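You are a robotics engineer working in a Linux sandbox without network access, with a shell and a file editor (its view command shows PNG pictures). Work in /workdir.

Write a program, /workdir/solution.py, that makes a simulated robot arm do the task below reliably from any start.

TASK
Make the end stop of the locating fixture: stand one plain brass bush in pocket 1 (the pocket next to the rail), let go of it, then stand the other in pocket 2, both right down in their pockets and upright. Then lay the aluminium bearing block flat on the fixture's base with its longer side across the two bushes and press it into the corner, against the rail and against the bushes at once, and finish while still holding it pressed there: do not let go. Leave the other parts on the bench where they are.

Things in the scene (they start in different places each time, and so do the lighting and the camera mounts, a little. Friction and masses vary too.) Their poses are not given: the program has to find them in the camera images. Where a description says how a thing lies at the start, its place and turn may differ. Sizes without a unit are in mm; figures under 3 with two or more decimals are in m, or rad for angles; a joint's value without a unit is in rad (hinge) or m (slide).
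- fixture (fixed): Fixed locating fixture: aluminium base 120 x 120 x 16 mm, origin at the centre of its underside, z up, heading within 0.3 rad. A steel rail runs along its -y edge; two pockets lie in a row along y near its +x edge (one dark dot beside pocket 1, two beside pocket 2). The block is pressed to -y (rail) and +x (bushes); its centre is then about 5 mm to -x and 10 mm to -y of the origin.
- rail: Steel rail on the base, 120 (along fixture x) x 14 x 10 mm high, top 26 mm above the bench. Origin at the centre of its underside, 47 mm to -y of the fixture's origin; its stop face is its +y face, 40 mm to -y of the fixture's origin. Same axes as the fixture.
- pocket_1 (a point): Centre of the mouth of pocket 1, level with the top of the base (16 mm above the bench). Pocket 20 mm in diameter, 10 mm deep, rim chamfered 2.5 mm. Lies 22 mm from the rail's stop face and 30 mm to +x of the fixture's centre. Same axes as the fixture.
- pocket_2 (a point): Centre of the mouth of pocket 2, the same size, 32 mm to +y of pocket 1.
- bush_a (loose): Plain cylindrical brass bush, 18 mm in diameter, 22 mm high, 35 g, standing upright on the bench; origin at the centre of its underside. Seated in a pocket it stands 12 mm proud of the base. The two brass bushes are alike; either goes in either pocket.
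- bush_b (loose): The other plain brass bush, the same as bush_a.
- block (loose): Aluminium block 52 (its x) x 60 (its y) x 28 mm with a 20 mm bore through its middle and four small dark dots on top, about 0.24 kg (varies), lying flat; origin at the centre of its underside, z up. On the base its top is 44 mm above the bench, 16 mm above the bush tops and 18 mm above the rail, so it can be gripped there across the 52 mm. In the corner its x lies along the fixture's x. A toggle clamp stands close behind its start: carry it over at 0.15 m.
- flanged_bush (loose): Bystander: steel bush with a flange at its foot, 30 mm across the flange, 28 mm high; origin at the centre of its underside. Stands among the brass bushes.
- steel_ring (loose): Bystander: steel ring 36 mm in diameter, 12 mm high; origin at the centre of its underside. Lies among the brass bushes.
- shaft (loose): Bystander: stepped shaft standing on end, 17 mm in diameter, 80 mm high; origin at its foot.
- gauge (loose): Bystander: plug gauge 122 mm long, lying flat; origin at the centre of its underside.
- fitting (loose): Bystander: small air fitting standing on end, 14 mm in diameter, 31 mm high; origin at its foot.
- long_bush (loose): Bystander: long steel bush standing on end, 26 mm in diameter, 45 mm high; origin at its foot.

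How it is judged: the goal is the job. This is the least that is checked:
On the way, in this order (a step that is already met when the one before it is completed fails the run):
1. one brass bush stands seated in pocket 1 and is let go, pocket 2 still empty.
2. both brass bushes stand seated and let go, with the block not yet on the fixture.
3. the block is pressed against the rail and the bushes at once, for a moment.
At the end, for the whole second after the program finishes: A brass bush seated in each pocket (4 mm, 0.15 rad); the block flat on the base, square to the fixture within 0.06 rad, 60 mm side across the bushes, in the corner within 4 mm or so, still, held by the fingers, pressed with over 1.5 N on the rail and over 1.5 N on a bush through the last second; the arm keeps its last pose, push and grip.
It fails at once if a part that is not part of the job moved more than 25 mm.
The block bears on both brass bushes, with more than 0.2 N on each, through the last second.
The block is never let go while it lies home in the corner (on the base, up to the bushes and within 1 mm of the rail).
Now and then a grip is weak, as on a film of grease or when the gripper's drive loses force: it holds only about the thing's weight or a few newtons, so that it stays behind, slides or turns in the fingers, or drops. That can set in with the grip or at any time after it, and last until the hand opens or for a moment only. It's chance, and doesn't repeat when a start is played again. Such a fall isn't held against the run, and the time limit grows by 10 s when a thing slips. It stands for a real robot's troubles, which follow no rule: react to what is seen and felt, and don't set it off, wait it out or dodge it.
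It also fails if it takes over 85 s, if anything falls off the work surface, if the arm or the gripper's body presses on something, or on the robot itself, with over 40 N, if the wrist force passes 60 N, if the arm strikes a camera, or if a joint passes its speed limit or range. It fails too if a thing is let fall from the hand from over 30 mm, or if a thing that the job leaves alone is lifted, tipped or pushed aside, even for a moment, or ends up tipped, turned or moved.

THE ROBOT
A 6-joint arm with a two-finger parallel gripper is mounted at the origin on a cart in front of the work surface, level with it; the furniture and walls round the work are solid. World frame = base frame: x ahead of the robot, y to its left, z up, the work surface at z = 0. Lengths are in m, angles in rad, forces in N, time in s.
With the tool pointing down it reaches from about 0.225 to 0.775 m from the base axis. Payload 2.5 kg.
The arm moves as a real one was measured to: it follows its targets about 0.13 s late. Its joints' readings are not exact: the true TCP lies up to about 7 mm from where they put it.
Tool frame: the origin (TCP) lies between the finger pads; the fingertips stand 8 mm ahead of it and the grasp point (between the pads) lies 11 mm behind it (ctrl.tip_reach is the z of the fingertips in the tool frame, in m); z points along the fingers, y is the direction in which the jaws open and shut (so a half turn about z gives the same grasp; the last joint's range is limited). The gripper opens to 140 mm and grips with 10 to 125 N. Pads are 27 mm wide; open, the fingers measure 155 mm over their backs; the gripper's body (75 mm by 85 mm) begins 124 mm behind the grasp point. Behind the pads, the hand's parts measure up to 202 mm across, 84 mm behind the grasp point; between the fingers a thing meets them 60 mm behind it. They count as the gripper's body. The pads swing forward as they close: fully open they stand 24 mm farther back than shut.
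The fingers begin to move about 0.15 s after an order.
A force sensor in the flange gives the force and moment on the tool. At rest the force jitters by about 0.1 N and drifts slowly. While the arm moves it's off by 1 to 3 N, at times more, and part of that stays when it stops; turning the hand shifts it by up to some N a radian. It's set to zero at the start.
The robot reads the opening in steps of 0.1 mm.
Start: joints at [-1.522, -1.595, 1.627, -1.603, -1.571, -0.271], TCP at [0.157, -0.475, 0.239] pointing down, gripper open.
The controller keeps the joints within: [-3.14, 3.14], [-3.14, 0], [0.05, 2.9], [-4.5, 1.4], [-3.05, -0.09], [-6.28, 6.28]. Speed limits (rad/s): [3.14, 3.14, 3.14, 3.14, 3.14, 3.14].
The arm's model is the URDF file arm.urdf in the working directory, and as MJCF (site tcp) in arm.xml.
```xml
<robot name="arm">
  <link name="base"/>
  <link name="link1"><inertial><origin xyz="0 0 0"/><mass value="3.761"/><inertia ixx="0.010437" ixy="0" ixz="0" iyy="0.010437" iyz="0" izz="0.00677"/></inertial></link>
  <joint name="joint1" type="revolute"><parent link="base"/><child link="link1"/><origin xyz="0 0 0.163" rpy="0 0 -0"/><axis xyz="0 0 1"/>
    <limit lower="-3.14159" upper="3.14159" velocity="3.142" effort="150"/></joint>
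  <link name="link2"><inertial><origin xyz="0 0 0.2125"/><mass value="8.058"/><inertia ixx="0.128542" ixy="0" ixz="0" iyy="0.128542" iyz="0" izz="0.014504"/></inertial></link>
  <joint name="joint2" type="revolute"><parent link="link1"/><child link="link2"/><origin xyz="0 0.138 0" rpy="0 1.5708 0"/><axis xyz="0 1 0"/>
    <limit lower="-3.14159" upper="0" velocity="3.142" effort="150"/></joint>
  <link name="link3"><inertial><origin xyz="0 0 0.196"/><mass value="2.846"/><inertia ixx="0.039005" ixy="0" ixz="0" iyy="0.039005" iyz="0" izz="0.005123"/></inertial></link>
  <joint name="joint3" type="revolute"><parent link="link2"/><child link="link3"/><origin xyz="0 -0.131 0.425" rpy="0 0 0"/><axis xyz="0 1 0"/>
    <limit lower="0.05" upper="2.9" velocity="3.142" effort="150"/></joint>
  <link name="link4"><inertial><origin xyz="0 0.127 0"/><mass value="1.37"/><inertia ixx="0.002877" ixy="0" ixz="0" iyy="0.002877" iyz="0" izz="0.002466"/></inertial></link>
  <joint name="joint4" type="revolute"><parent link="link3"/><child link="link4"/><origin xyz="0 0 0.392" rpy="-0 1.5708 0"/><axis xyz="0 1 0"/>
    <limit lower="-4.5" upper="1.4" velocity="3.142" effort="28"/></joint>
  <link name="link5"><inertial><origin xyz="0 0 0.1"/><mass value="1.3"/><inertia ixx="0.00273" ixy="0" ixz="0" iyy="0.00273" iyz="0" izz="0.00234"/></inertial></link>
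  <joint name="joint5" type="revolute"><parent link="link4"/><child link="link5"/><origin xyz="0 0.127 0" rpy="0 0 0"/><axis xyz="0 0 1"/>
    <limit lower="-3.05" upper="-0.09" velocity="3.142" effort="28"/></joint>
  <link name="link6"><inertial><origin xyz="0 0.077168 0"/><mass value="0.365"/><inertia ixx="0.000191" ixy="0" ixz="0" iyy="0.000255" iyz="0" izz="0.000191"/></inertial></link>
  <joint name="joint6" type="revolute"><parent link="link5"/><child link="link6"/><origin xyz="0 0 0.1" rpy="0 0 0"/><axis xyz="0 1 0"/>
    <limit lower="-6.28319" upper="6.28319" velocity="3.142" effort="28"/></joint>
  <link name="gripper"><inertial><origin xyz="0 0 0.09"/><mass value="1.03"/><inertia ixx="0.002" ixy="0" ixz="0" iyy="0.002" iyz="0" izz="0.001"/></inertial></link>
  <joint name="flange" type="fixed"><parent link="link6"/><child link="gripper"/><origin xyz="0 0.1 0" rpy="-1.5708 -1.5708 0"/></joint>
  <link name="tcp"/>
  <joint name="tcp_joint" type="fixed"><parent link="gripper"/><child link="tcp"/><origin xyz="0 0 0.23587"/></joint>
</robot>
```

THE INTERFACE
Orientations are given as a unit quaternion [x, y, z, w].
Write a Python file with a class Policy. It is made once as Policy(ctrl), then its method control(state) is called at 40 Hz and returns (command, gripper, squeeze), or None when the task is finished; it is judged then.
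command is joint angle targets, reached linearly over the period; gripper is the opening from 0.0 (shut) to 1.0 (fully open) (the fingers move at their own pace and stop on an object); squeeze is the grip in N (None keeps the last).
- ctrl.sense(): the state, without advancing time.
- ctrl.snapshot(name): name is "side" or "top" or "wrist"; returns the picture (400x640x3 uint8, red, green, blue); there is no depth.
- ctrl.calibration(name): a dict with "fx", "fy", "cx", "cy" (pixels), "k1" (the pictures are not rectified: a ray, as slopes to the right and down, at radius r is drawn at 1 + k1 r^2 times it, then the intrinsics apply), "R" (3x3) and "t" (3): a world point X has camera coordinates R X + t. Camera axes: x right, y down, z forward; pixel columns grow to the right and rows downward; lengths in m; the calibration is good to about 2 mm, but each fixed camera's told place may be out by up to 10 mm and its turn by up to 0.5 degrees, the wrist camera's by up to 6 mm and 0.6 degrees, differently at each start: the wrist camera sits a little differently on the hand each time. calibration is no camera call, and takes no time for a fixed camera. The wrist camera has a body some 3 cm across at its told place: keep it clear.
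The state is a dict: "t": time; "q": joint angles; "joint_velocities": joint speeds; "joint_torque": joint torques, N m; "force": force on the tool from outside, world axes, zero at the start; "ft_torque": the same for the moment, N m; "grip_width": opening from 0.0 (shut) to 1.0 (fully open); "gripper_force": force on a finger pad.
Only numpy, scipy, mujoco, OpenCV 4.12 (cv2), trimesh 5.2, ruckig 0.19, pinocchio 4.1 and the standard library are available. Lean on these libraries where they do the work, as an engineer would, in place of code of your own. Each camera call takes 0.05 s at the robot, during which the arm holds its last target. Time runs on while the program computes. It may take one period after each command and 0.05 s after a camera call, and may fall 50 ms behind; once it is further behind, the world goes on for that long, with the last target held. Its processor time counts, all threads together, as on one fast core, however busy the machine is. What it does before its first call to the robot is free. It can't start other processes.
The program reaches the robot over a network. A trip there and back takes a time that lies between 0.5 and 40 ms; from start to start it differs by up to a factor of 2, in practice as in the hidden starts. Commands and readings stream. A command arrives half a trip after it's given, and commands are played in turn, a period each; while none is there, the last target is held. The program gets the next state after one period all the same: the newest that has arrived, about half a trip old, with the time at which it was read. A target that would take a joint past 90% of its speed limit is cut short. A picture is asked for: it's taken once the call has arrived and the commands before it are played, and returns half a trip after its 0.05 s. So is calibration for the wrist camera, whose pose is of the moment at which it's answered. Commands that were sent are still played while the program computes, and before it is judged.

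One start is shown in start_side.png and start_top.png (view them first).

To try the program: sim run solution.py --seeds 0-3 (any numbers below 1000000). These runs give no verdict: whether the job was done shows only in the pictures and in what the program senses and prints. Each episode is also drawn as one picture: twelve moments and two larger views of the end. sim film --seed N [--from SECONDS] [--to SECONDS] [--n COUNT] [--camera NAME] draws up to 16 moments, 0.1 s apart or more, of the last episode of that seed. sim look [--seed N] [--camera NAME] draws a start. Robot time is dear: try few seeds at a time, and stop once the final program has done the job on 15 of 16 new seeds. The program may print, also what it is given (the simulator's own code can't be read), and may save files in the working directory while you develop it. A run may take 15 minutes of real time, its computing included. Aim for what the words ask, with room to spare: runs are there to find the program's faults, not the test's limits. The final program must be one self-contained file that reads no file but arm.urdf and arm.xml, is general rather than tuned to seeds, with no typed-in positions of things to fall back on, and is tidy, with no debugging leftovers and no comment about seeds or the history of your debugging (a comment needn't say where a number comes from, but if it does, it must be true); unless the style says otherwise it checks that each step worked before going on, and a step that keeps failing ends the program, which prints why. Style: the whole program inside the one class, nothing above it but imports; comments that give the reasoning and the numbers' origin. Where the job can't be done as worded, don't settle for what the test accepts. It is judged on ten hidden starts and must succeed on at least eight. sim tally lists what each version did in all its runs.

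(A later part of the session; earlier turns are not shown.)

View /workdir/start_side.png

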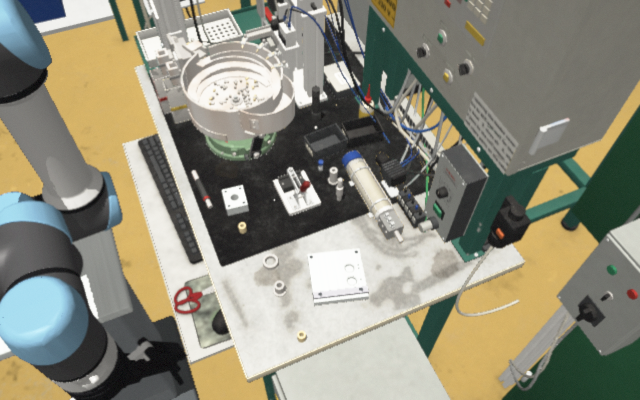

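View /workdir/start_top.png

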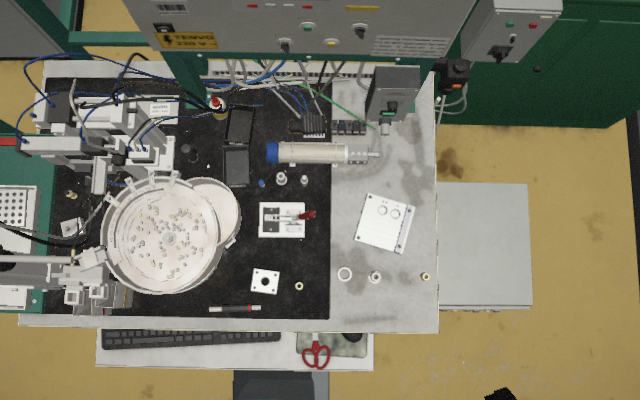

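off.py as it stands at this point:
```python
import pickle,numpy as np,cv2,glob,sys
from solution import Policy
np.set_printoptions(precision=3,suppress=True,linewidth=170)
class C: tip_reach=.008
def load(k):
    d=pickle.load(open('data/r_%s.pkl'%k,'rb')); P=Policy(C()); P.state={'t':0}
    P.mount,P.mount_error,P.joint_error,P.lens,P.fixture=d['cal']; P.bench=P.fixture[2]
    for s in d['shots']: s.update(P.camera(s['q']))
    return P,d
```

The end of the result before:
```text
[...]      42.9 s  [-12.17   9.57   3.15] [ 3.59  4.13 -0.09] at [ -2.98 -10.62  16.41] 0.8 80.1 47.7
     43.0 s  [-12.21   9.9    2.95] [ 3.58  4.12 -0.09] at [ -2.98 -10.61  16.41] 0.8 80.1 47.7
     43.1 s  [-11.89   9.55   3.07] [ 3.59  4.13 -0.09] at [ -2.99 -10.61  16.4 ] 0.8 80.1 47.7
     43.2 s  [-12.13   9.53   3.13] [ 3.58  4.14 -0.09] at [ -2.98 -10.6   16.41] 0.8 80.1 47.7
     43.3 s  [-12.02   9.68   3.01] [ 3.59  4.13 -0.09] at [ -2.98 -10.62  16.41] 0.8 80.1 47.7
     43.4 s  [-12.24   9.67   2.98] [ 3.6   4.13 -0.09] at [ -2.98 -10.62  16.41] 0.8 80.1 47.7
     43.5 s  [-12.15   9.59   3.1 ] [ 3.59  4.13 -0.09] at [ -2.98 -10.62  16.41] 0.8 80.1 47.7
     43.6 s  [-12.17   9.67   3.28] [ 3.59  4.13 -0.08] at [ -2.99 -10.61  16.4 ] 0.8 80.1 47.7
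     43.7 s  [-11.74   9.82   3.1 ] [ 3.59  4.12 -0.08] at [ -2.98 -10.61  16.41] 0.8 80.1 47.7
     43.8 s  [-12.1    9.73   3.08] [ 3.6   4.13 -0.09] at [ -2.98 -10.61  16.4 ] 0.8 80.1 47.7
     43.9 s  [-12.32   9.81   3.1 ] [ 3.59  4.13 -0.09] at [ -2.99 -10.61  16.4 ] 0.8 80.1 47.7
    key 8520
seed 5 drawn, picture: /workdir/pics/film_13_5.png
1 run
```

```bash
cd /workdir; python - <<'E'
from off import *
P,d=load(8520)
for st,p,o in d['log']:
    if 13.2<st['t']<14.3 or 21.3<st['t']<22.2: print(round(st['t'],2),P.tool(st['q'])[0]*1e3,round(st['grip_width']*140,1),round(st['gripper_force'],1),st['force'],st['ft_torque'])
o=[cv2.resize(s['image'][130:290,220:420],None,fx=3,fy=3,interpolation=cv2.INTER_CUBIC) for s in d['shots'][3:]]
while len(o)%4:o.append(o[0]*0)
cv2.imwrite('pics/o.png',np.vstack([np.hstack(o[i:i+4]) for i in range(0,len(o),4)])[...,::-1])
E
```

View /workdir/pics/o.png

```text
13.22 [ 660.569 -251.838   36.626] 14.7 30.1 [ 1.225 -0.856 -0.137] [-0.183 -0.083 -0.039]
13.25 [ 660.565 -251.846   36.384] 14.7 30.1 [ 1.201 -1.016 -0.153] [-0.198 -0.072 -0.05 ]
13.28 [ 660.563 -251.844   36.127] 14.7 30.1 [ 1.469 -1.392 -0.244] [-0.222 -0.075 -0.057]
13.3 [ 660.572 -251.85    35.896] 14.7 30.1 [ 1.414 -1.007 -0.168] [-0.205 -0.081 -0.053]
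13.32 [ 660.575 -251.842   35.647] 14.7 30.1 [ 1.903 -1.147 -0.441] [-0.211 -0.097 -0.06 ]
13.35 [ 660.573 -251.855   35.391] 14.7 30.1 [ 1.57  -0.936 -0.138] [-0.225 -0.092 -0.041]
13.38 [ 660.568 -251.857   35.137] 14.7 30.1 [ 1.397 -0.904 -0.368] [-0.214 -0.064 -0.052]
13.4 [ 660.571 -251.854   34.893] 14.7 30.1 [ 1.201 -0.924 -0.16 ] [-0.227 -0.06  -0.048]
13.43 [ 660.57  -251.858   34.64 ] 14.7 30.1 [ 1.332 -1.35  -0.299] [-0.239 -0.054 -0.061]
13.45 [ 660.565 -251.865   34.387] 14.7 30.1 [ 1.3   -1.124 -0.282] [-0.235 -0.047 -0.044]
13.47 [ 660.564 -251.859   34.141] 14.7 30.1 [ 1.362 -1.083  0.113] [-0.231 -0.055 -0.038]
13.5 [ 660.566 -251.865   33.894] 14.7 30.1 [ 1.11  -1.081 -0.25 ] [-0.231 -0.041 -0.038]
13.53 [ 660.575 -251.866   33.644] 14.7 30.1 [ 1.033 -1.103 -0.378] [-0.243 -0.039 -0.04 ]
13.55 [ 660.565 -251.875   33.39 ] 14.7 30.1 [ 0.922 -0.882 -0.286] [-0.233 -0.04  -0.036]
13.57 [ 660.561 -251.868   33.127] 14.7 30.1 [ 0.936 -0.964 -0.344] [-0.226 -0.04  -0.031]
13.6 [ 660.563 -251.878   32.893] 14.7 30.1 [ 1.194 -0.571 -0.029] [-0.221 -0.063 -0.024]
13.62 [ 660.558 -251.875   32.639] 14.7 30.1 [ 1.319 -1.299  0.031] [-0.249 -0.071 -0.047]
13.65 [ 660.566 -251.87    32.4  ] 14.7 30.1 [ 1.318 -1.032 -0.02 ] [-0.249 -0.06  -0.039]
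13.68 [ 660.57  -251.882   32.15 ] 14.7 30.1 [ 1.207 -1.285 -0.065] [-0.254 -0.065 -0.051]
13.7 [ 660.567 -251.886   31.902] 14.7 30.1 [ 1.281 -0.899 -0.412] [-0.246 -0.047 -0.035]
13.72 [ 660.564 -251.883   31.652] 14.7 30.1 [ 1.235 -0.986 -0.222] [-0.27  -0.045 -0.044]
13.75 [ 660.563 -251.888   31.397] 14.7 30.1 [ 1.603 -1.445 -0.067] [-0.271 -0.063 -0.051]
13.78 [ 660.566 -251.889   31.154] 14.7 30.4 [ 1.21  -1.481  2.107] [-0.463  0.052 -0.042]
13.8 [ 660.598 -251.986   31.01 ] 14.7 30.6 [ 0.21  -0.629  5.469] [-0.137  0.369 -0.039]
13.82 [ 660.686 -252.046   30.964] 14.7 30.7 [0.039 0.1   7.032] [ 0.02   0.461 -0.037]
13.85 [ 660.778 -252.059   30.922] 14.7 30.9 [-0.376  0.081  9.273] [ 0.119  0.593 -0.035]
13.88 [ 660.868 -252.091   30.894] 14.7 31.0 [-0.616 -0.108 10.701] [ 0.183  0.677 -0.041]
13.9 [ 660.885 -252.097   30.95 ] 14.7 30.8 [ 0.156 -0.031  7.677] [ 0.054  0.457 -0.05 ]
13.93 [ 660.866 -252.056   31.033] 14.7 30.5 [ 1.018 -0.556  4.515] [-0.154  0.076 -0.042]
13.95 [ 660.82  -252.028   31.07 ] 14.7 30.4 [ 1.727 -1.143  2.702] [-0.232 -0.146 -0.045]
13.97 [ 660.798 -252.014   31.084] 14.7 30.3 [ 1.833 -1.102  1.803] [-0.254 -0.231 -0.044]
14.0 [ 660.78  -251.993   31.099] 14.7 30.3 [ 1.994 -1.211  1.964] [-0.274 -0.249 -0.05 ]
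14.03 [ 660.76  -251.981   31.107] 14.7 30.3 [ 1.944 -1.239  1.464] [-0.287 -0.232 -0.047]
14.05 [ 660.753 -251.986   31.121] 14.7 30.2 [ 2.128 -1.397  1.384] [-0.304 -0.229 -0.049]
14.07 [ 660.737 -251.991   31.136] 14.7 30.2 [ 1.925 -1.521  1.576] [-0.319 -0.22  -0.054]
14.1 [ 660.697 -251.956   31.117] 17.1 5.8 [ 1.032 -0.323  0.226] [-0.103 -0.077 -0.038]
14.12 [ 660.645 -251.866   31.056] 22.7 0.0 [ 1.103 -0.093  0.33 ] [ 0.02  -0.096 -0.038]
14.15 [ 660.613 -251.808   31.001] 28.2 0.0 [ 1.372 -0.4    0.451] [ 0.007 -0.106 -0.043]
14.18 [ 660.599 -251.78    30.974] 29.7 0.0 [1.324 0.054 0.18 ] [ 0.004 -0.101 -0.027]
14.2 [ 660.6   -251.781   30.978] 30.0 0.0 [ 1.467 -0.345  0.206] [ 0.006 -0.105 -0.035]
14.22 [ 660.602 -251.762   30.968] 30.0 0.0 [ 1.357 -0.151  0.512] [ 0.008 -0.103 -0.028]
14.25 [ 660.596 -251.769   30.956] 30.0 0.0 [ 1.549 -0.429  0.376] [ 0.01  -0.107 -0.032]
14.28 [ 660.599 -251.77    30.964] 30.0 0.0 [ 1.437 -0.473  0.389] [ 0.012 -0.105 -0.035]
21.31 [ 665.054 -220.344   37.874] 14.0 31.8 [ 1.808 -0.787  0.563] [-0.126 -0.123 -0.051]
21.33 [ 665.051 -220.357   37.627] 14.0 31.8 [ 1.968 -0.5    0.782] [-0.115 -0.114 -0.049]
21.36 [ 665.051 -220.356   37.372] 14.0 31.8 [ 2.011 -0.392  0.805] [-0.119 -0.129 -0.05 ]
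21.38 [ 665.051 -220.357   37.129] 14.0 31.8 [ 2.029 -0.629  0.935] [-0.11  -0.122 -0.039]
21.41 [ 665.045 -220.349   36.875] 14.0 31.8 [ 1.769 -0.289  0.792] [-0.092 -0.104 -0.026]
21.43 [ 665.05  -220.351   36.629] 14.0 31.8 [ 1.779 -0.515  0.496] [-0.101 -0.129 -0.034]
21.46 [ 665.052 -220.343   36.374] 14.0 31.8 [ 1.99  -0.276  0.49 ] [-0.097 -0.131 -0.032]
21.48 [ 665.047 -220.355   36.131] 14.0 31.8 [ 1.823 -0.392  0.558] [-0.09  -0.143 -0.035]
21.51 [ 665.049 -220.346   35.88 ] 14.0 31.8 [ 1.553 -0.539  0.14 ] [-0.108 -0.125 -0.043]
21.53 [ 665.043 -220.342   35.619] 14.0 31.8 [ 1.659 -0.495  0.211] [-0.118 -0.112 -0.046]
21.56 [ 665.045 -220.353   35.378] 14.0 31.8 [ 1.474 -0.382  0.333] [-0.121 -0.111 -0.045]
21.58 [ 665.05  -220.347   35.124] 14.0 31.8 [ 1.395 -0.385  0.353] [-0.112 -0.105 -0.042]
21.61 [ 665.048 -220.35    34.873] 14.0 31.8 [ 1.369 -0.816  0.444] [-0.119 -0.109 -0.044]
21.63 [ 665.051 -220.338   34.622] 14.0 31.8 [ 1.91  -0.74   0.351] [-0.121 -0.115 -0.042]
21.66 [ 665.045 -220.348   34.371] 14.0 31.8 [ 1.625 -1.107  0.267] [-0.137 -0.113 -0.054]
21.68 [ 665.052 -220.343   34.13 ] 14.0 31.8 [ 1.492 -0.676  0.59 ] [-0.12  -0.109 -0.041]
21.71 [ 665.055 -220.34    33.883] 14.0 32.1 [1.123 0.462 3.048] [ 0.235 -0.02  -0.044]
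21.73 [ 665.143 -220.311   33.742] 14.0 32.3 [0.894 0.809 4.969] [ 0.297  0.075 -0.032]
21.76 [ 665.245 -220.326   33.681] 14.0 32.5 [0.592 1.014 6.832] [ 0.359  0.217 -0.031]
21.78 [ 665.332 -220.356   33.624] 14.0 32.6 [0.181 1.137 8.7  ] [ 0.394  0.34  -0.026]
21.81 [ 665.354 -220.377   33.672] 14.0 32.5 [0.473 0.836 6.393] [ 0.265  0.233 -0.034]
21.83 [ 665.337 -220.382   33.746] 14.0 32.2 [1.779 0.31  3.646] [ 0.104 -0.047 -0.034]
21.86 [ 665.307 -220.388   33.792] 14.0 32.1 [ 1.874 -0.19   2.406] [-0.026 -0.209 -0.029]
21.88 [ 665.282 -220.379   33.822] 14.0 32.0 [ 1.846 -0.128  1.662] [-0.061 -0.211 -0.022]
21.91 [ 665.258 -220.389   33.843] 14.0 32.0 [ 1.652 -0.199  1.488] [-0.057 -0.179 -0.019]
21.93 [ 665.228 -220.386   33.849] 14.0 32.0 [ 1.751 -0.116  1.436] [-0.068 -0.179 -0.029]
21.96 [ 665.208 -220.379   33.862] 14.0 32.0 [ 1.91  -0.382  1.204] [-0.063 -0.189 -0.034]
21.98 [ 665.196 -220.382   33.871] 14.0 32.0 [ 1.94  -0.372  0.978] [-0.057 -0.17  -0.03 ]
22.01 [ 665.178 -220.372   33.876] 16.4 8.5 [ 1.655 -0.274  0.084] [-0.018 -0.114 -0.042]
22.03 [ 665.128 -220.339   33.812] 21.9 0.0 [ 1.443 -0.224  0.38 ] [ 0.008 -0.106 -0.042]
22.06 [ 665.091 -220.309   33.771] 27.7 0.0 [ 1.594 -0.17   0.247] [ 0.01  -0.109 -0.045]
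22.08 [ 665.081 -220.299   33.763] 29.6 0.0 [ 1.768 -0.128 -0.142] [ 0.001 -0.12  -0.041]
22.11 [ 665.072 -220.303   33.746] 30.0 0.0 [ 1.625 -0.087  0.126] [ 0.006 -0.116 -0.04 ]
22.13 [ 665.072 -220.289   33.736] 30.0 0.0 [ 1.501 -0.284  0.126] [ 0.005 -0.106 -0.032]
22.16 [ 665.083 -220.295   33.755] 30.0 0.0 [ 1.673 -0.108  0.207] [ 0.01  -0.105 -0.036]
22.18 [ 665.074 -220.304   33.746] 30.0 0.0 [ 1.72  -0.146  0.226] [ 0.017 -0.106 -0.037]
```

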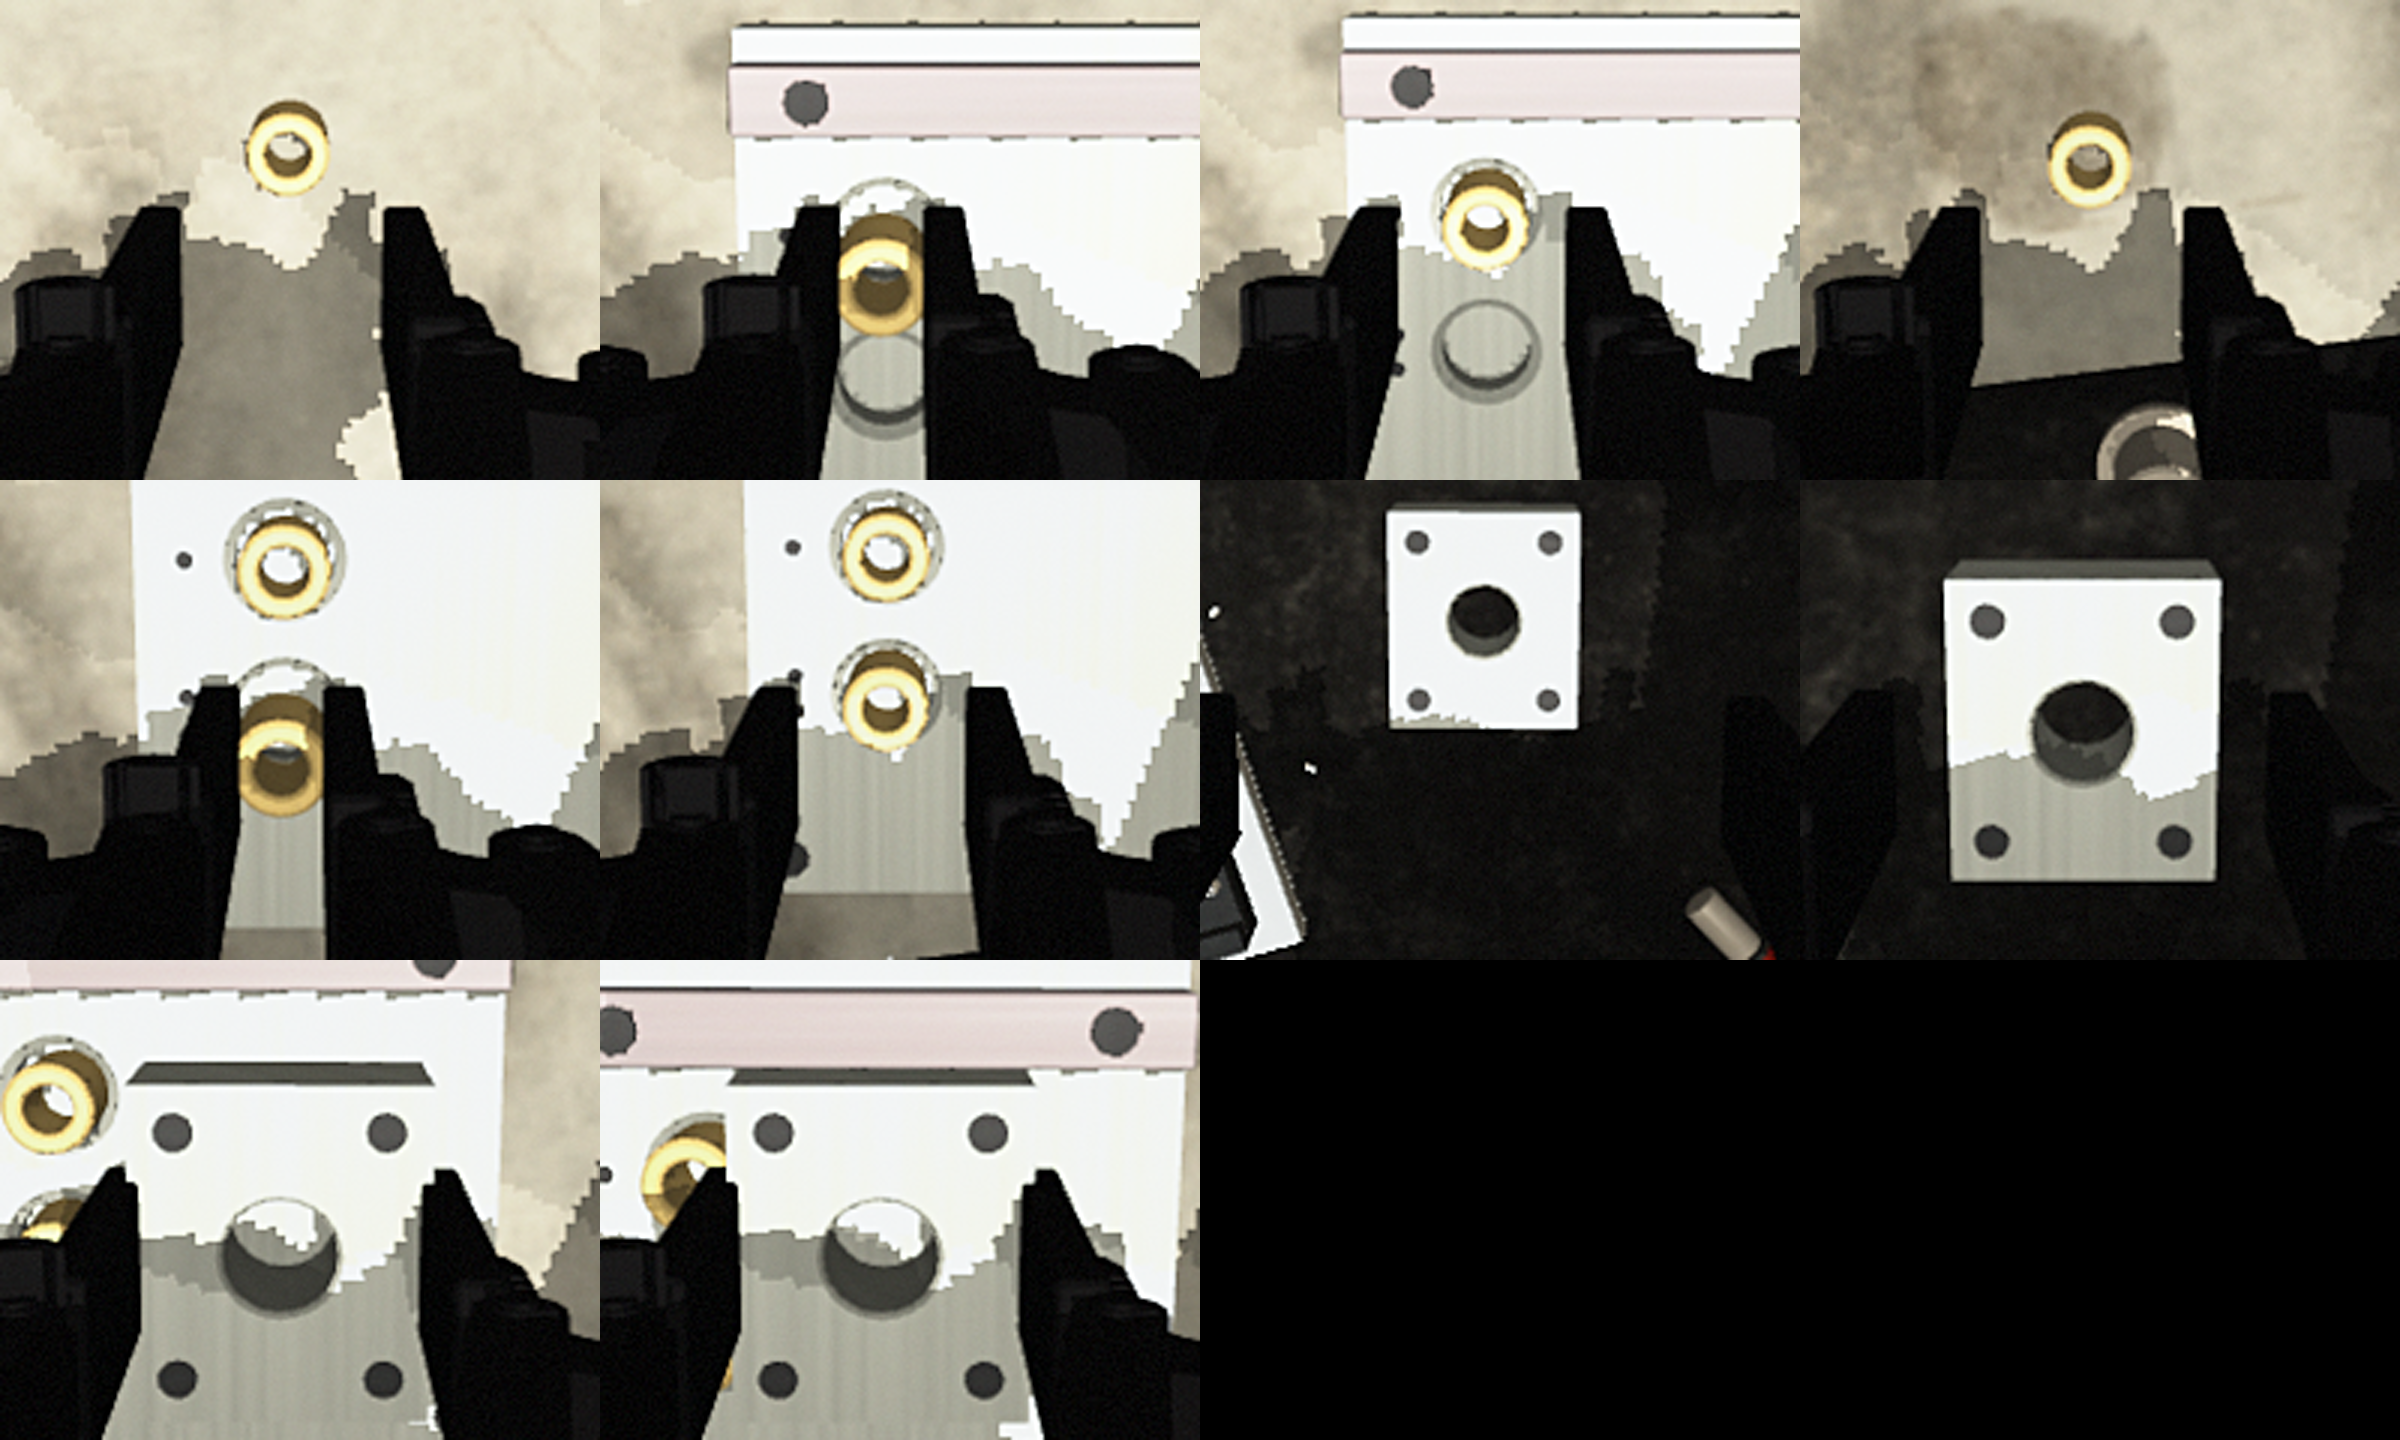

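```bash
cd /workdir; (cat solution.py dbg.py; cat <<'E'
_Q=Policy
class Policy(_Q):
    def job(s):
        s.q=s.state["q"].copy(); s.pose=s.pose_at(s.q); s.find_roughly()
        yield from s.calibrate()
        foot,yaw=yield from s.find_bush(0)
        for sq,h in((30,.0135),(12,.0135),(20,.0125)):
            grip=np.r_[foot+[0,0,h+.008],yaw,0]
            def show(tag):
                v=s.snap(); t=s.ring(v,s.pose[:3]+[0,0,.022-h-.008],.004); print(sq,tag,(t-s.pose[:3])@s.turn(yaw)*1e3,s.width()*1e3,s.state['force'])
            yield from s.move(grip,speed=.06); yield from s.wait(.3); show('open')
            yield from s.close(.018,sq); show('shut')
            yield from s.move(grip+[0,0,.012,0,0],speed=.1); yield from s.wait(.3); show('up')
            yield from s.wait(1.5); show('later')
            t=yield from s.feel_down(.015); print('touch',(s.tool(t)[0]-grip[:3])*1e3)
            yield from s.release(.036)
E
) > dev.py; sim run dev.py --seeds 5 | grep -v ring;  python - <<'E'
from off import *
P,d=load(8520)
o=[cv2.resize(s['image'][185:255,280:350],None,fx=6,fy=6,interpolation=cv2.INTER_CUBIC) for s in d['shots'][4:]]
while len(o)%4:o.append(o[0]*0)
cv2.imwrite('pics/o.png',np.vstack([np.hstack(o[i:i+4]) for i in range(0,len(o),4)])[...,::-1])
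E
```

View /workdir/pics/o.png

```text
seed 5: ran (26.69 s)
  peaks (forces smoothed over 0.04 s; joint_speed as a share of its limit): {'wrist_N': 10.47, 'joint_speed': 0.75}
  printed:
    cal [4, 7, 7] [-4.6  -3.23 -2.38 -2.62 -2.82 -0.36] [ 0.    4.39  2.43  1.14  0.02 -0.17] [ 633.49 -230.46    0.67 -132.54] rms 0.06
    30 open [ 0.07 -0.5   0.5 ] 36.036 [1.62 0.45 1.09]
    30 shut [ 0.31 -0.46  0.5 ] 14.741999999999999 [1.63 0.43 2.91]
    30 up [ 0.31 -0.46  0.5 ] 14.741999999999999 [ 1.36  0.12 -0.91]
    30 later [ 0.07 -0.5   0.5 ] 14.741999999999999 [ 1.08  0.28 -0.7 ]
    touch [ 0.   -0.01  0.07]
    12 open [ 0.31 -0.46  0.5 ] 36.036 [ 1.42 -0.17  0.74]
    12 shut [ 0.31 -0.46  0.5 ] 16.262999999999998 [ 1.43 -0.17  1.31]
    12 up [ 0.31 -0.46  0.5 ] 16.262999999999998 [ 0.66 -0.08 -0.46]
    12 later [ 0.07 -0.5   0.5 ] 16.262999999999998 [ 0.8  -0.21 -0.62]
    touch [-0.02  0.03  0.02]
    20 open [ 0.31 -0.46  1.5 ] 36.036 [ 1.82 -0.01  0.59]
    20 shut [ 0.35 -0.71  1.5 ] 15.678 [ 1.61 -0.12  2.04]
    20 up [ 0.07 -0.5   1.5 ] 15.678 [ 1.73 -0.26 -0.63]
    20 later [ 0.07 -0.5   1.5 ] 15.678 [ 1.83 -0.01 -0.7 ]
    touch [-0.01  0.01  0.04]
    key 8520
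seed 5 drawn, picture: /workdir/pics/film_14_5.png
1 run
```

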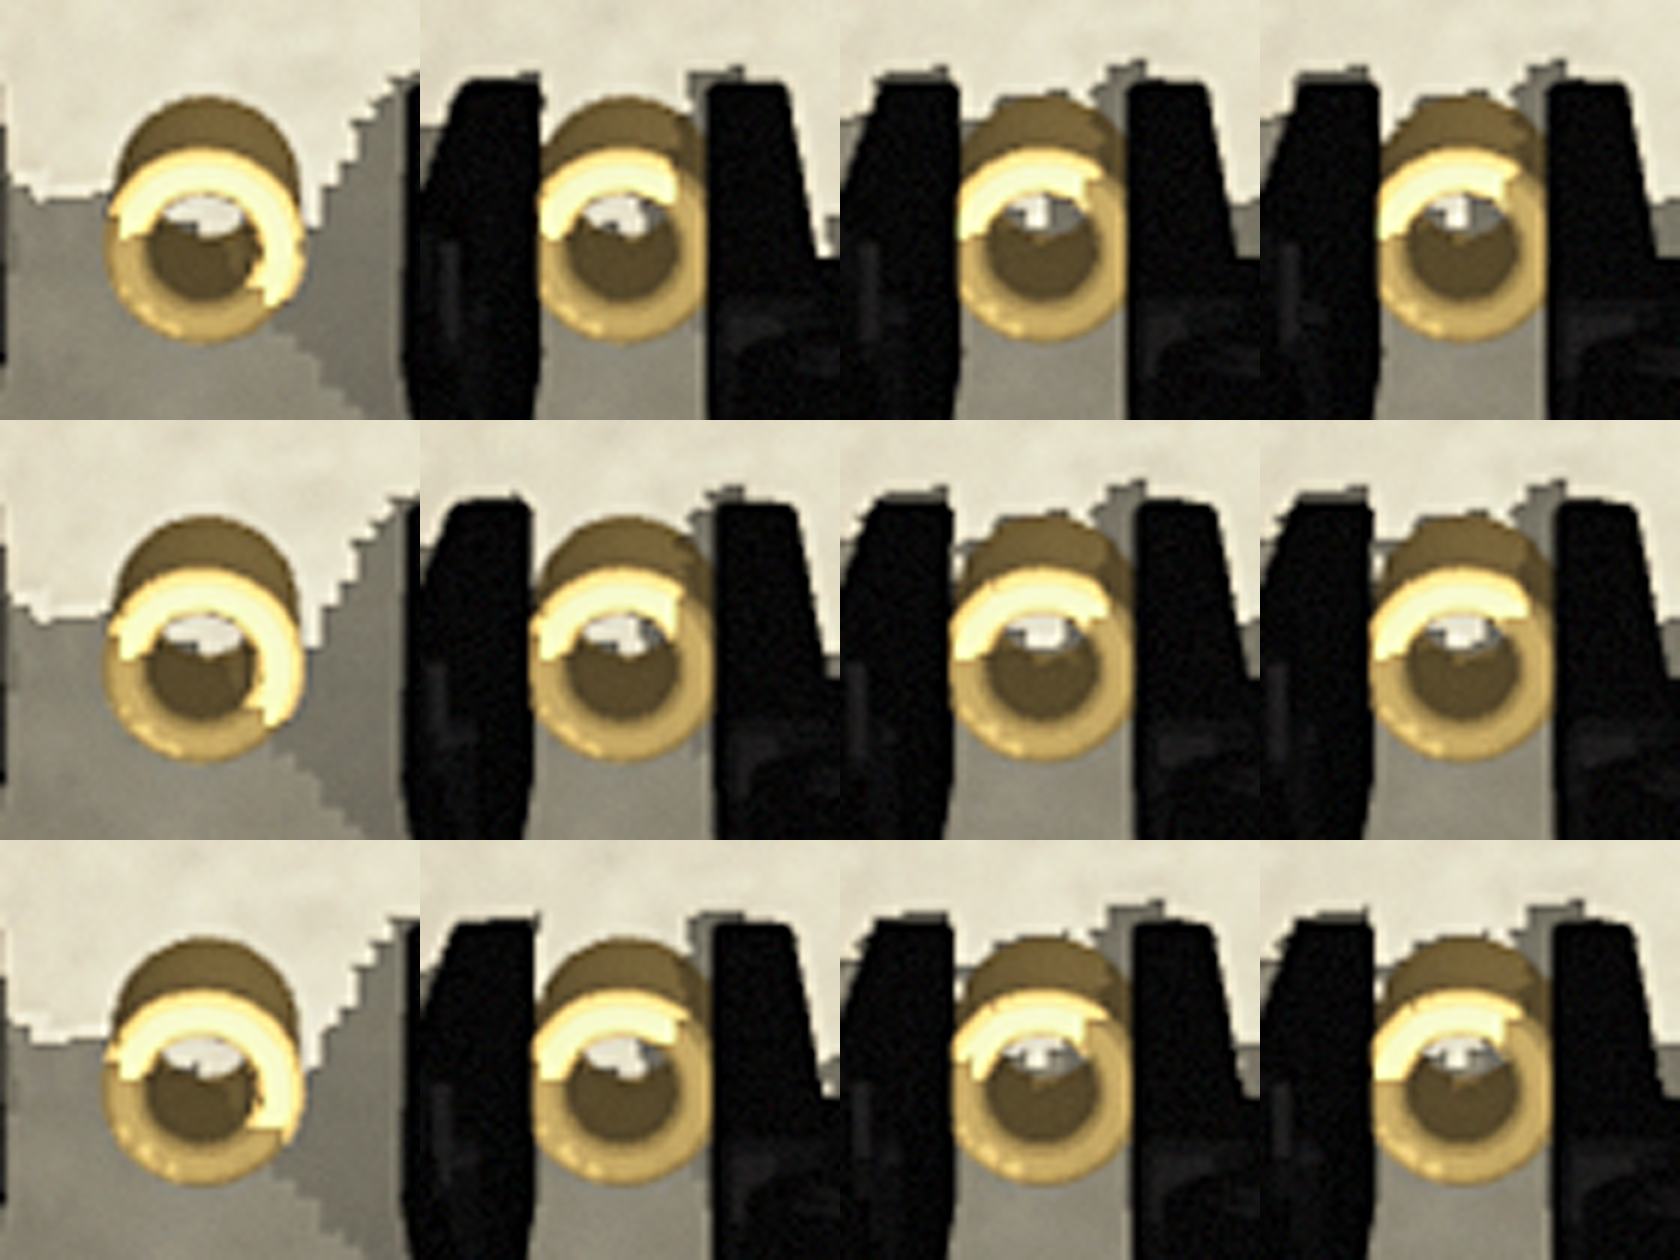

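```bash
cd /workdir; (cat solution.py dbg.py; cat <<'E'
_Q=Policy
class Policy(_Q):
    def locate_block(s,b):
        yield
    def close(s,a,b):
        r=yield from super().close(a,b); print('closed',s.width()*1e3); s.snap(); return r
    def release(s,o):
        s.snap(); z=s.wrench()
        for k in range(40):
            f=s.wrench()-z
            s.command(s.pose+[0,0,np.clip((f[2]-12)*.0005,-.005,.005)*s.DT,0,0]); yield
            if k%4==0: print(s.tool(s.state['q'])[0]*1e3,f,s.width()*1e3)
        s.snap()
        yield from super().release(o)
        s.snap()
E
) > dev.py; sim run dev.py --seeds 5 | grep -v ring;  python - <<'E'
from off import *
P,d=load(8520)
o=[cv2.resize(s['image'][175:255,275:355],None,fx=5,fy=5,interpolation=cv2.INTER_CUBIC) for s in d['shots'][4:10]+d['shots'][11:]]
while len(o)%6:o.append(o[0]*0)
cv2.imwrite('pics/o.png',np.vstack([np.hstack(o[i:i+6]) for i in range(0,len(o),6)])[...,::-1])
E
```

View /workdir/pics/o.png

```text
seed 5: ran (32.5 s)
  peaks (forces smoothed over 0.04 s; joint_speed as a share of its limit): {'wrist_N': 35.64, 'joint_speed': 0.75}
  printed:
    cal [4, 7, 7] [-4.6  -3.23 -2.38 -2.62 -2.82 -0.36] [ 0.    4.39  2.43  1.14  0.02 -0.17] [ 633.49 -230.46    0.67 -132.54] rms 0.06
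    closed 14.741999999999999
     12.1 s  in hand [ 0.31 -0.46  0.58]
     14.0 s  seat [ 0.09 -0.28  2.88]
    [ 660.77 -251.99   31.1 ] [0. 0. 0. 0. 0. 0.] 14.741999999999999
    [ 660.75 -252.01   31.08] [ 0.58 -0.44 -2.4  -0.18 -0.3   0.  ] 14.741999999999999
    [ 660.79 -252.05   30.99] [-0.68  0.41  1.62  0.08  0.24 -0.  ] 14.741999999999999
    [ 660.9  -252.1    30.88] [-1.89  1.2   5.23  0.33  0.66  0.01] 14.741999999999999
    [ 661.04 -252.14   30.81] [-2.77  1.55  8.37  0.51  0.93  0.02] 14.741999999999999
    [ 661.1  -252.18   30.77] [-3.48  1.78 10.97  0.62  1.17  0.02] 14.741999999999999
    [ 661.14 -252.2    30.75] [-3.74  2.04 11.39  0.67  1.28  0.02] 14.741999999999999
    [ 661.15 -252.22   30.74] [-3.98  2.29 11.76  0.69  1.32  0.02] 14.741999999999999
    [ 661.16 -252.22   30.74] [-4.02  2.18 12.14  0.7   1.33  0.02] 14.741999999999999
    [ 661.16 -252.22   30.75] [-4.36  2.3  11.95  0.69  1.34  0.03] 14.741999999999999
     16.3 s  seated [ 0.71  0.35 22.  ]
     16.3 s  a bush is seated in pocket 1
    closed 17.433
    closed 15.561
     26.4 s  in hand [ 0.35 -0.71  0.58]
    [ 665.05 -219.92   24.94] [0. 0. 0. 0. 0. 0.] 16.262999999999998
    [ 665.28 -220.05   24.89] [-0.38 -0.3   7.86  0.05  0.19 -0.  ] 16.38
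    [ 665.4  -220.12   24.85] [-0.48  0.09  9.49  0.07  0.27 -0.01] 16.497
    [ 665.46 -220.14   24.81] [-0.78  0.32 10.98  0.17  0.39 -0.01] 16.614
    [ 665.52 -220.16   24.82] [-0.67  0.21 11.77  0.21  0.41 -0.01] 16.614
    [ 665.53 -220.15   24.82] [-0.75  0.32 12.07  0.23  0.43 -0.02] 16.614
    [ 665.53 -220.15   24.81] [-0.68  0.33 11.96  0.23  0.44 -0.01] 16.614
    [ 665.52 -220.16   24.82] [-1.03  0.32 12.01  0.23  0.44 -0.01] 16.614
    [ 665.52 -220.15   24.8 ] [-1.04  0.2  12.19  0.23  0.45 -0.01] 16.614
    [ 665.53 -220.16   24.81] [-0.85  0.45 12.11  0.23  0.44 -0.01] 16.614
     31.1 s  seated [ 0.38 -0.96 22.  ]
     31.1 s  a bush is seated in pocket 2
    key 8520
seed 5 drawn, picture: /workdir/pics/film_15_5.png
1 run
```

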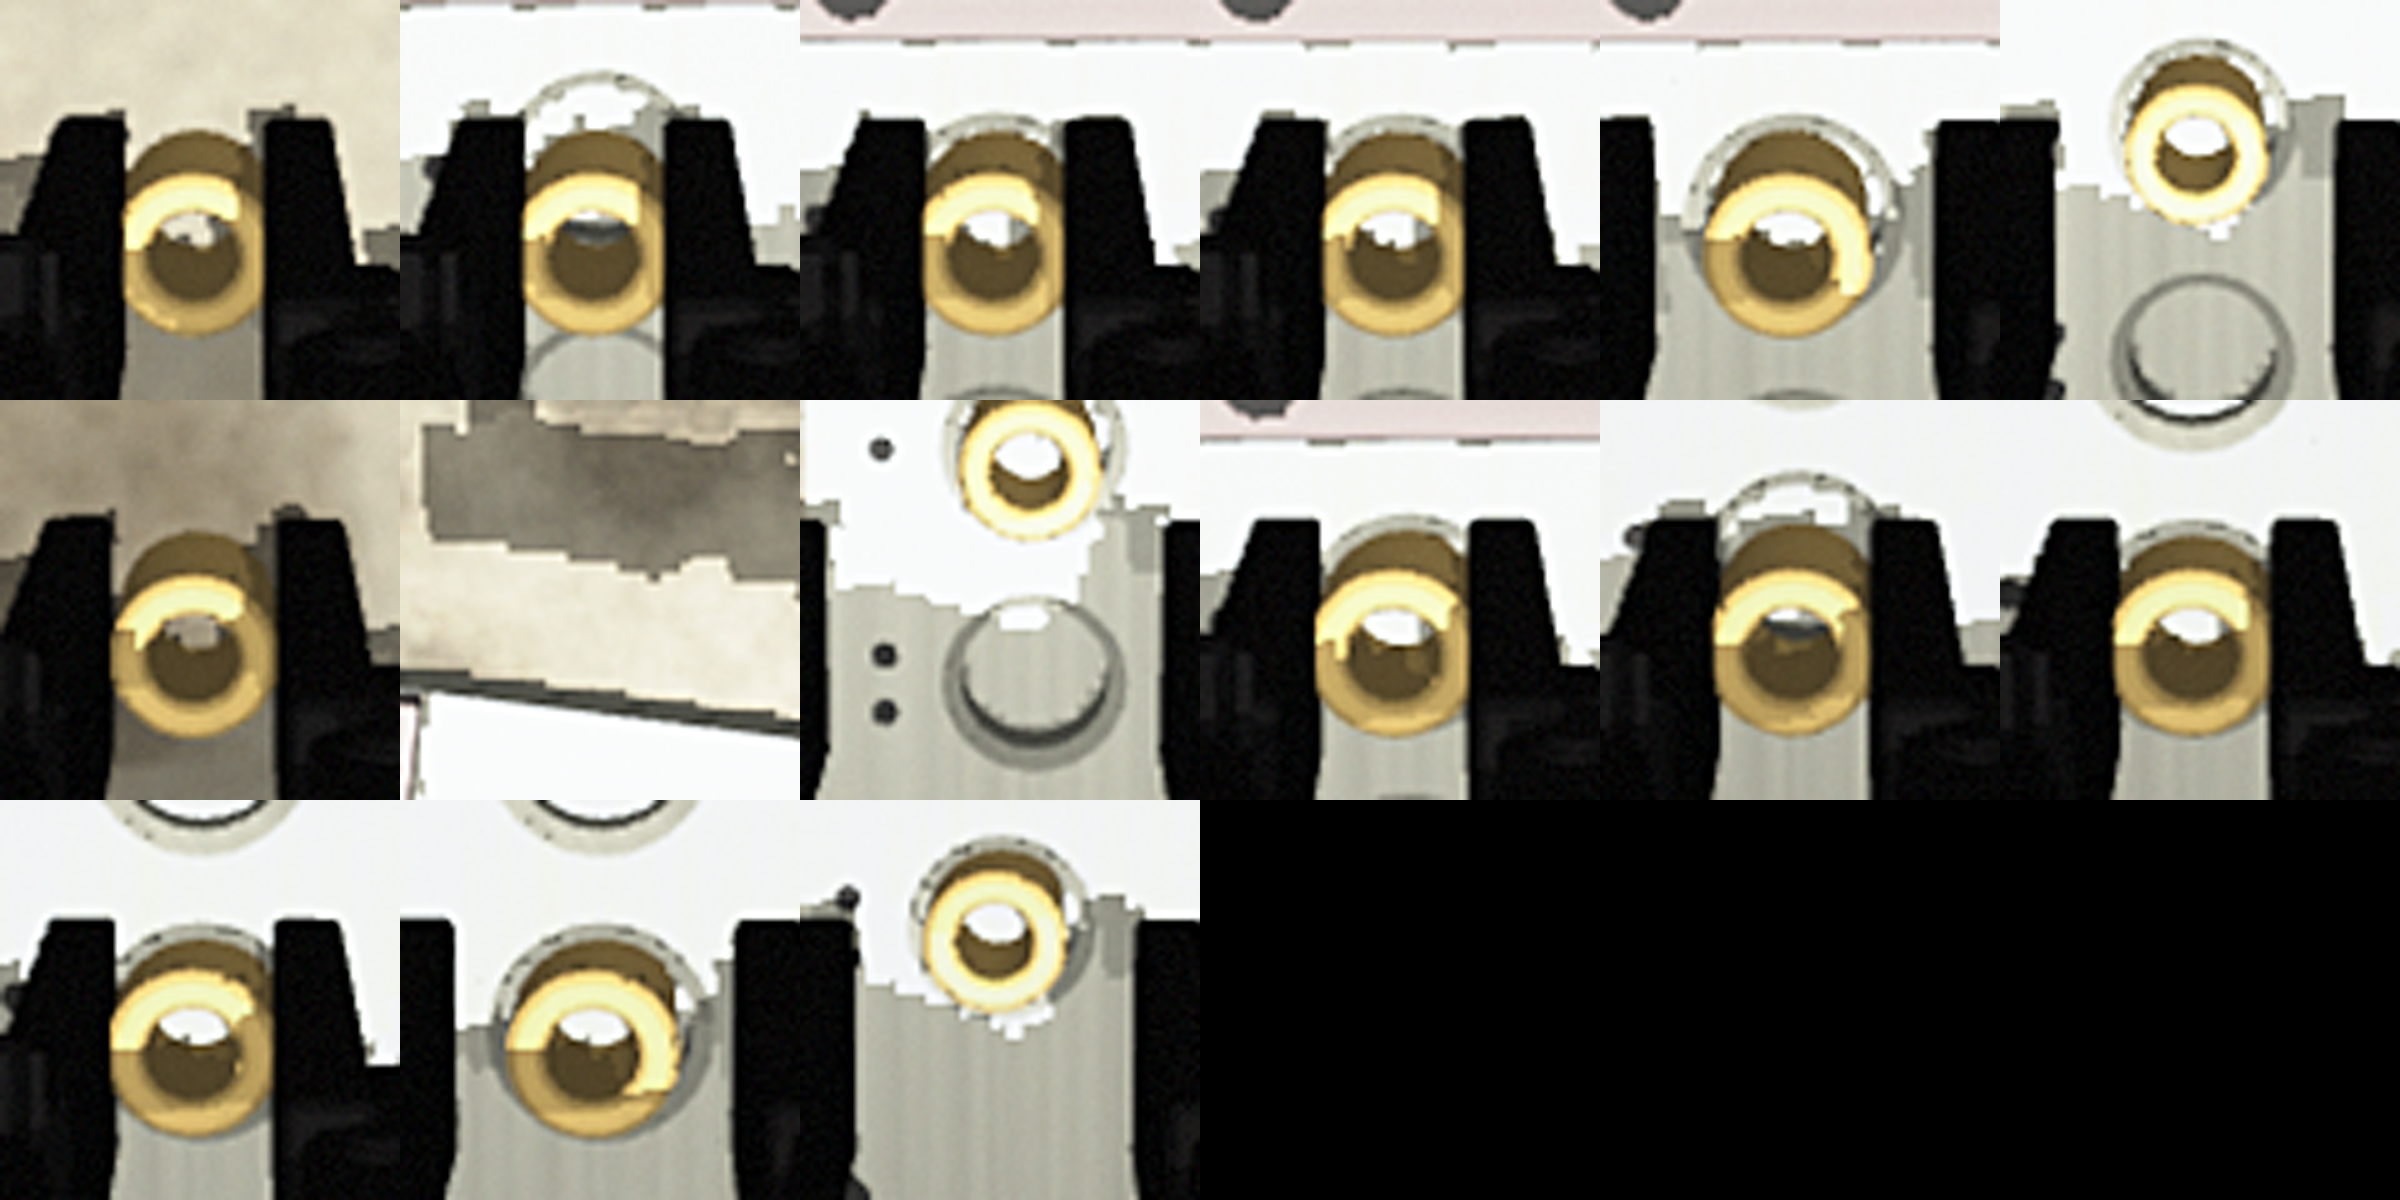

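```bash
cd /workdir; (cat solution.py dbg.py; cat <<'E'
_Q=Policy
class Policy(_Q):
    def job(s):
        s.q=s.state["q"].copy(); s.pose=s.pose_at(s.q); b=s.find_roughly()
        yield from s.calibrate()
        for x,y in ((.6,-.37 if s.fixture[1]>-.28 else -.2),(.42,-.29),(.36,-.2),(.37,-.04)):
            yield from s.rise(.07); yield from s.move([x,y,s.pose[2],0,0]); yield from s.move([x,y,.014,0,0],speed=.15)
            t=yield from s.feel_down(.015); e=s.joint_error; p=s.tool(t)[0]; s.joint_error=e*0; print(x,y,'model',(p[2]-.008-s.bench)*1e3,'raw',(s.tool(t)[0][2]-.008)*1e3); s.joint_error=e
    def adjust(s,a,t=None):
        super().adjust(a,t)
        if t is not None: e=s.joint_error; s.joint_error=e*0; print('raw',s.tool(t)[0]*1e3-[0,0,24]); s.joint_error=e
E
) > dev.py; sim run dev.py --seeds 5-6
```

```text
seed 5: ran (20.02 s)
  peaks (forces smoothed over 0.04 s; joint_speed as a share of its limit): {'wrist_N': 25.32, 'joint_speed': 0.75}
  printed:
    cal [4, 7, 7] [-4.6  -3.23 -2.38 -2.62 -2.82 -0.36] [ 0.    4.39  2.43  1.14  0.02 -0.17] [ 633.49 -230.46    0.67 -132.54] rms 0.06
    raw [ 626.83 -220.36    4.74]
    0.6 -0.37 model -2.353881074645638 raw 2.5844504087095057
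    0.42 -0.29 model -2.8107474901002534 raw 1.1515323769506827
    0.36 -0.2 model -2.865389598387432 raw 0.6291718338940557
    0.37 -0.04 model -0.3578705811668047 raw 2.9644206799564548
    key 8520
seed 6: ran (3.28 s)
  peaks (forces smoothed over 0.04 s; joint_speed as a share of its limit): {'wrist_N': 1.71, 'joint_speed': 0.75}
  printed:
    Stopped at 1.9 s: the wrist camera does not see the fixture's marks
    key 12150
seed 5 drawn, picture: /workdir/pics/film_17_5.png
seed 6 drawn, picture: /workdir/pics/film_17_6.png
2 run
```

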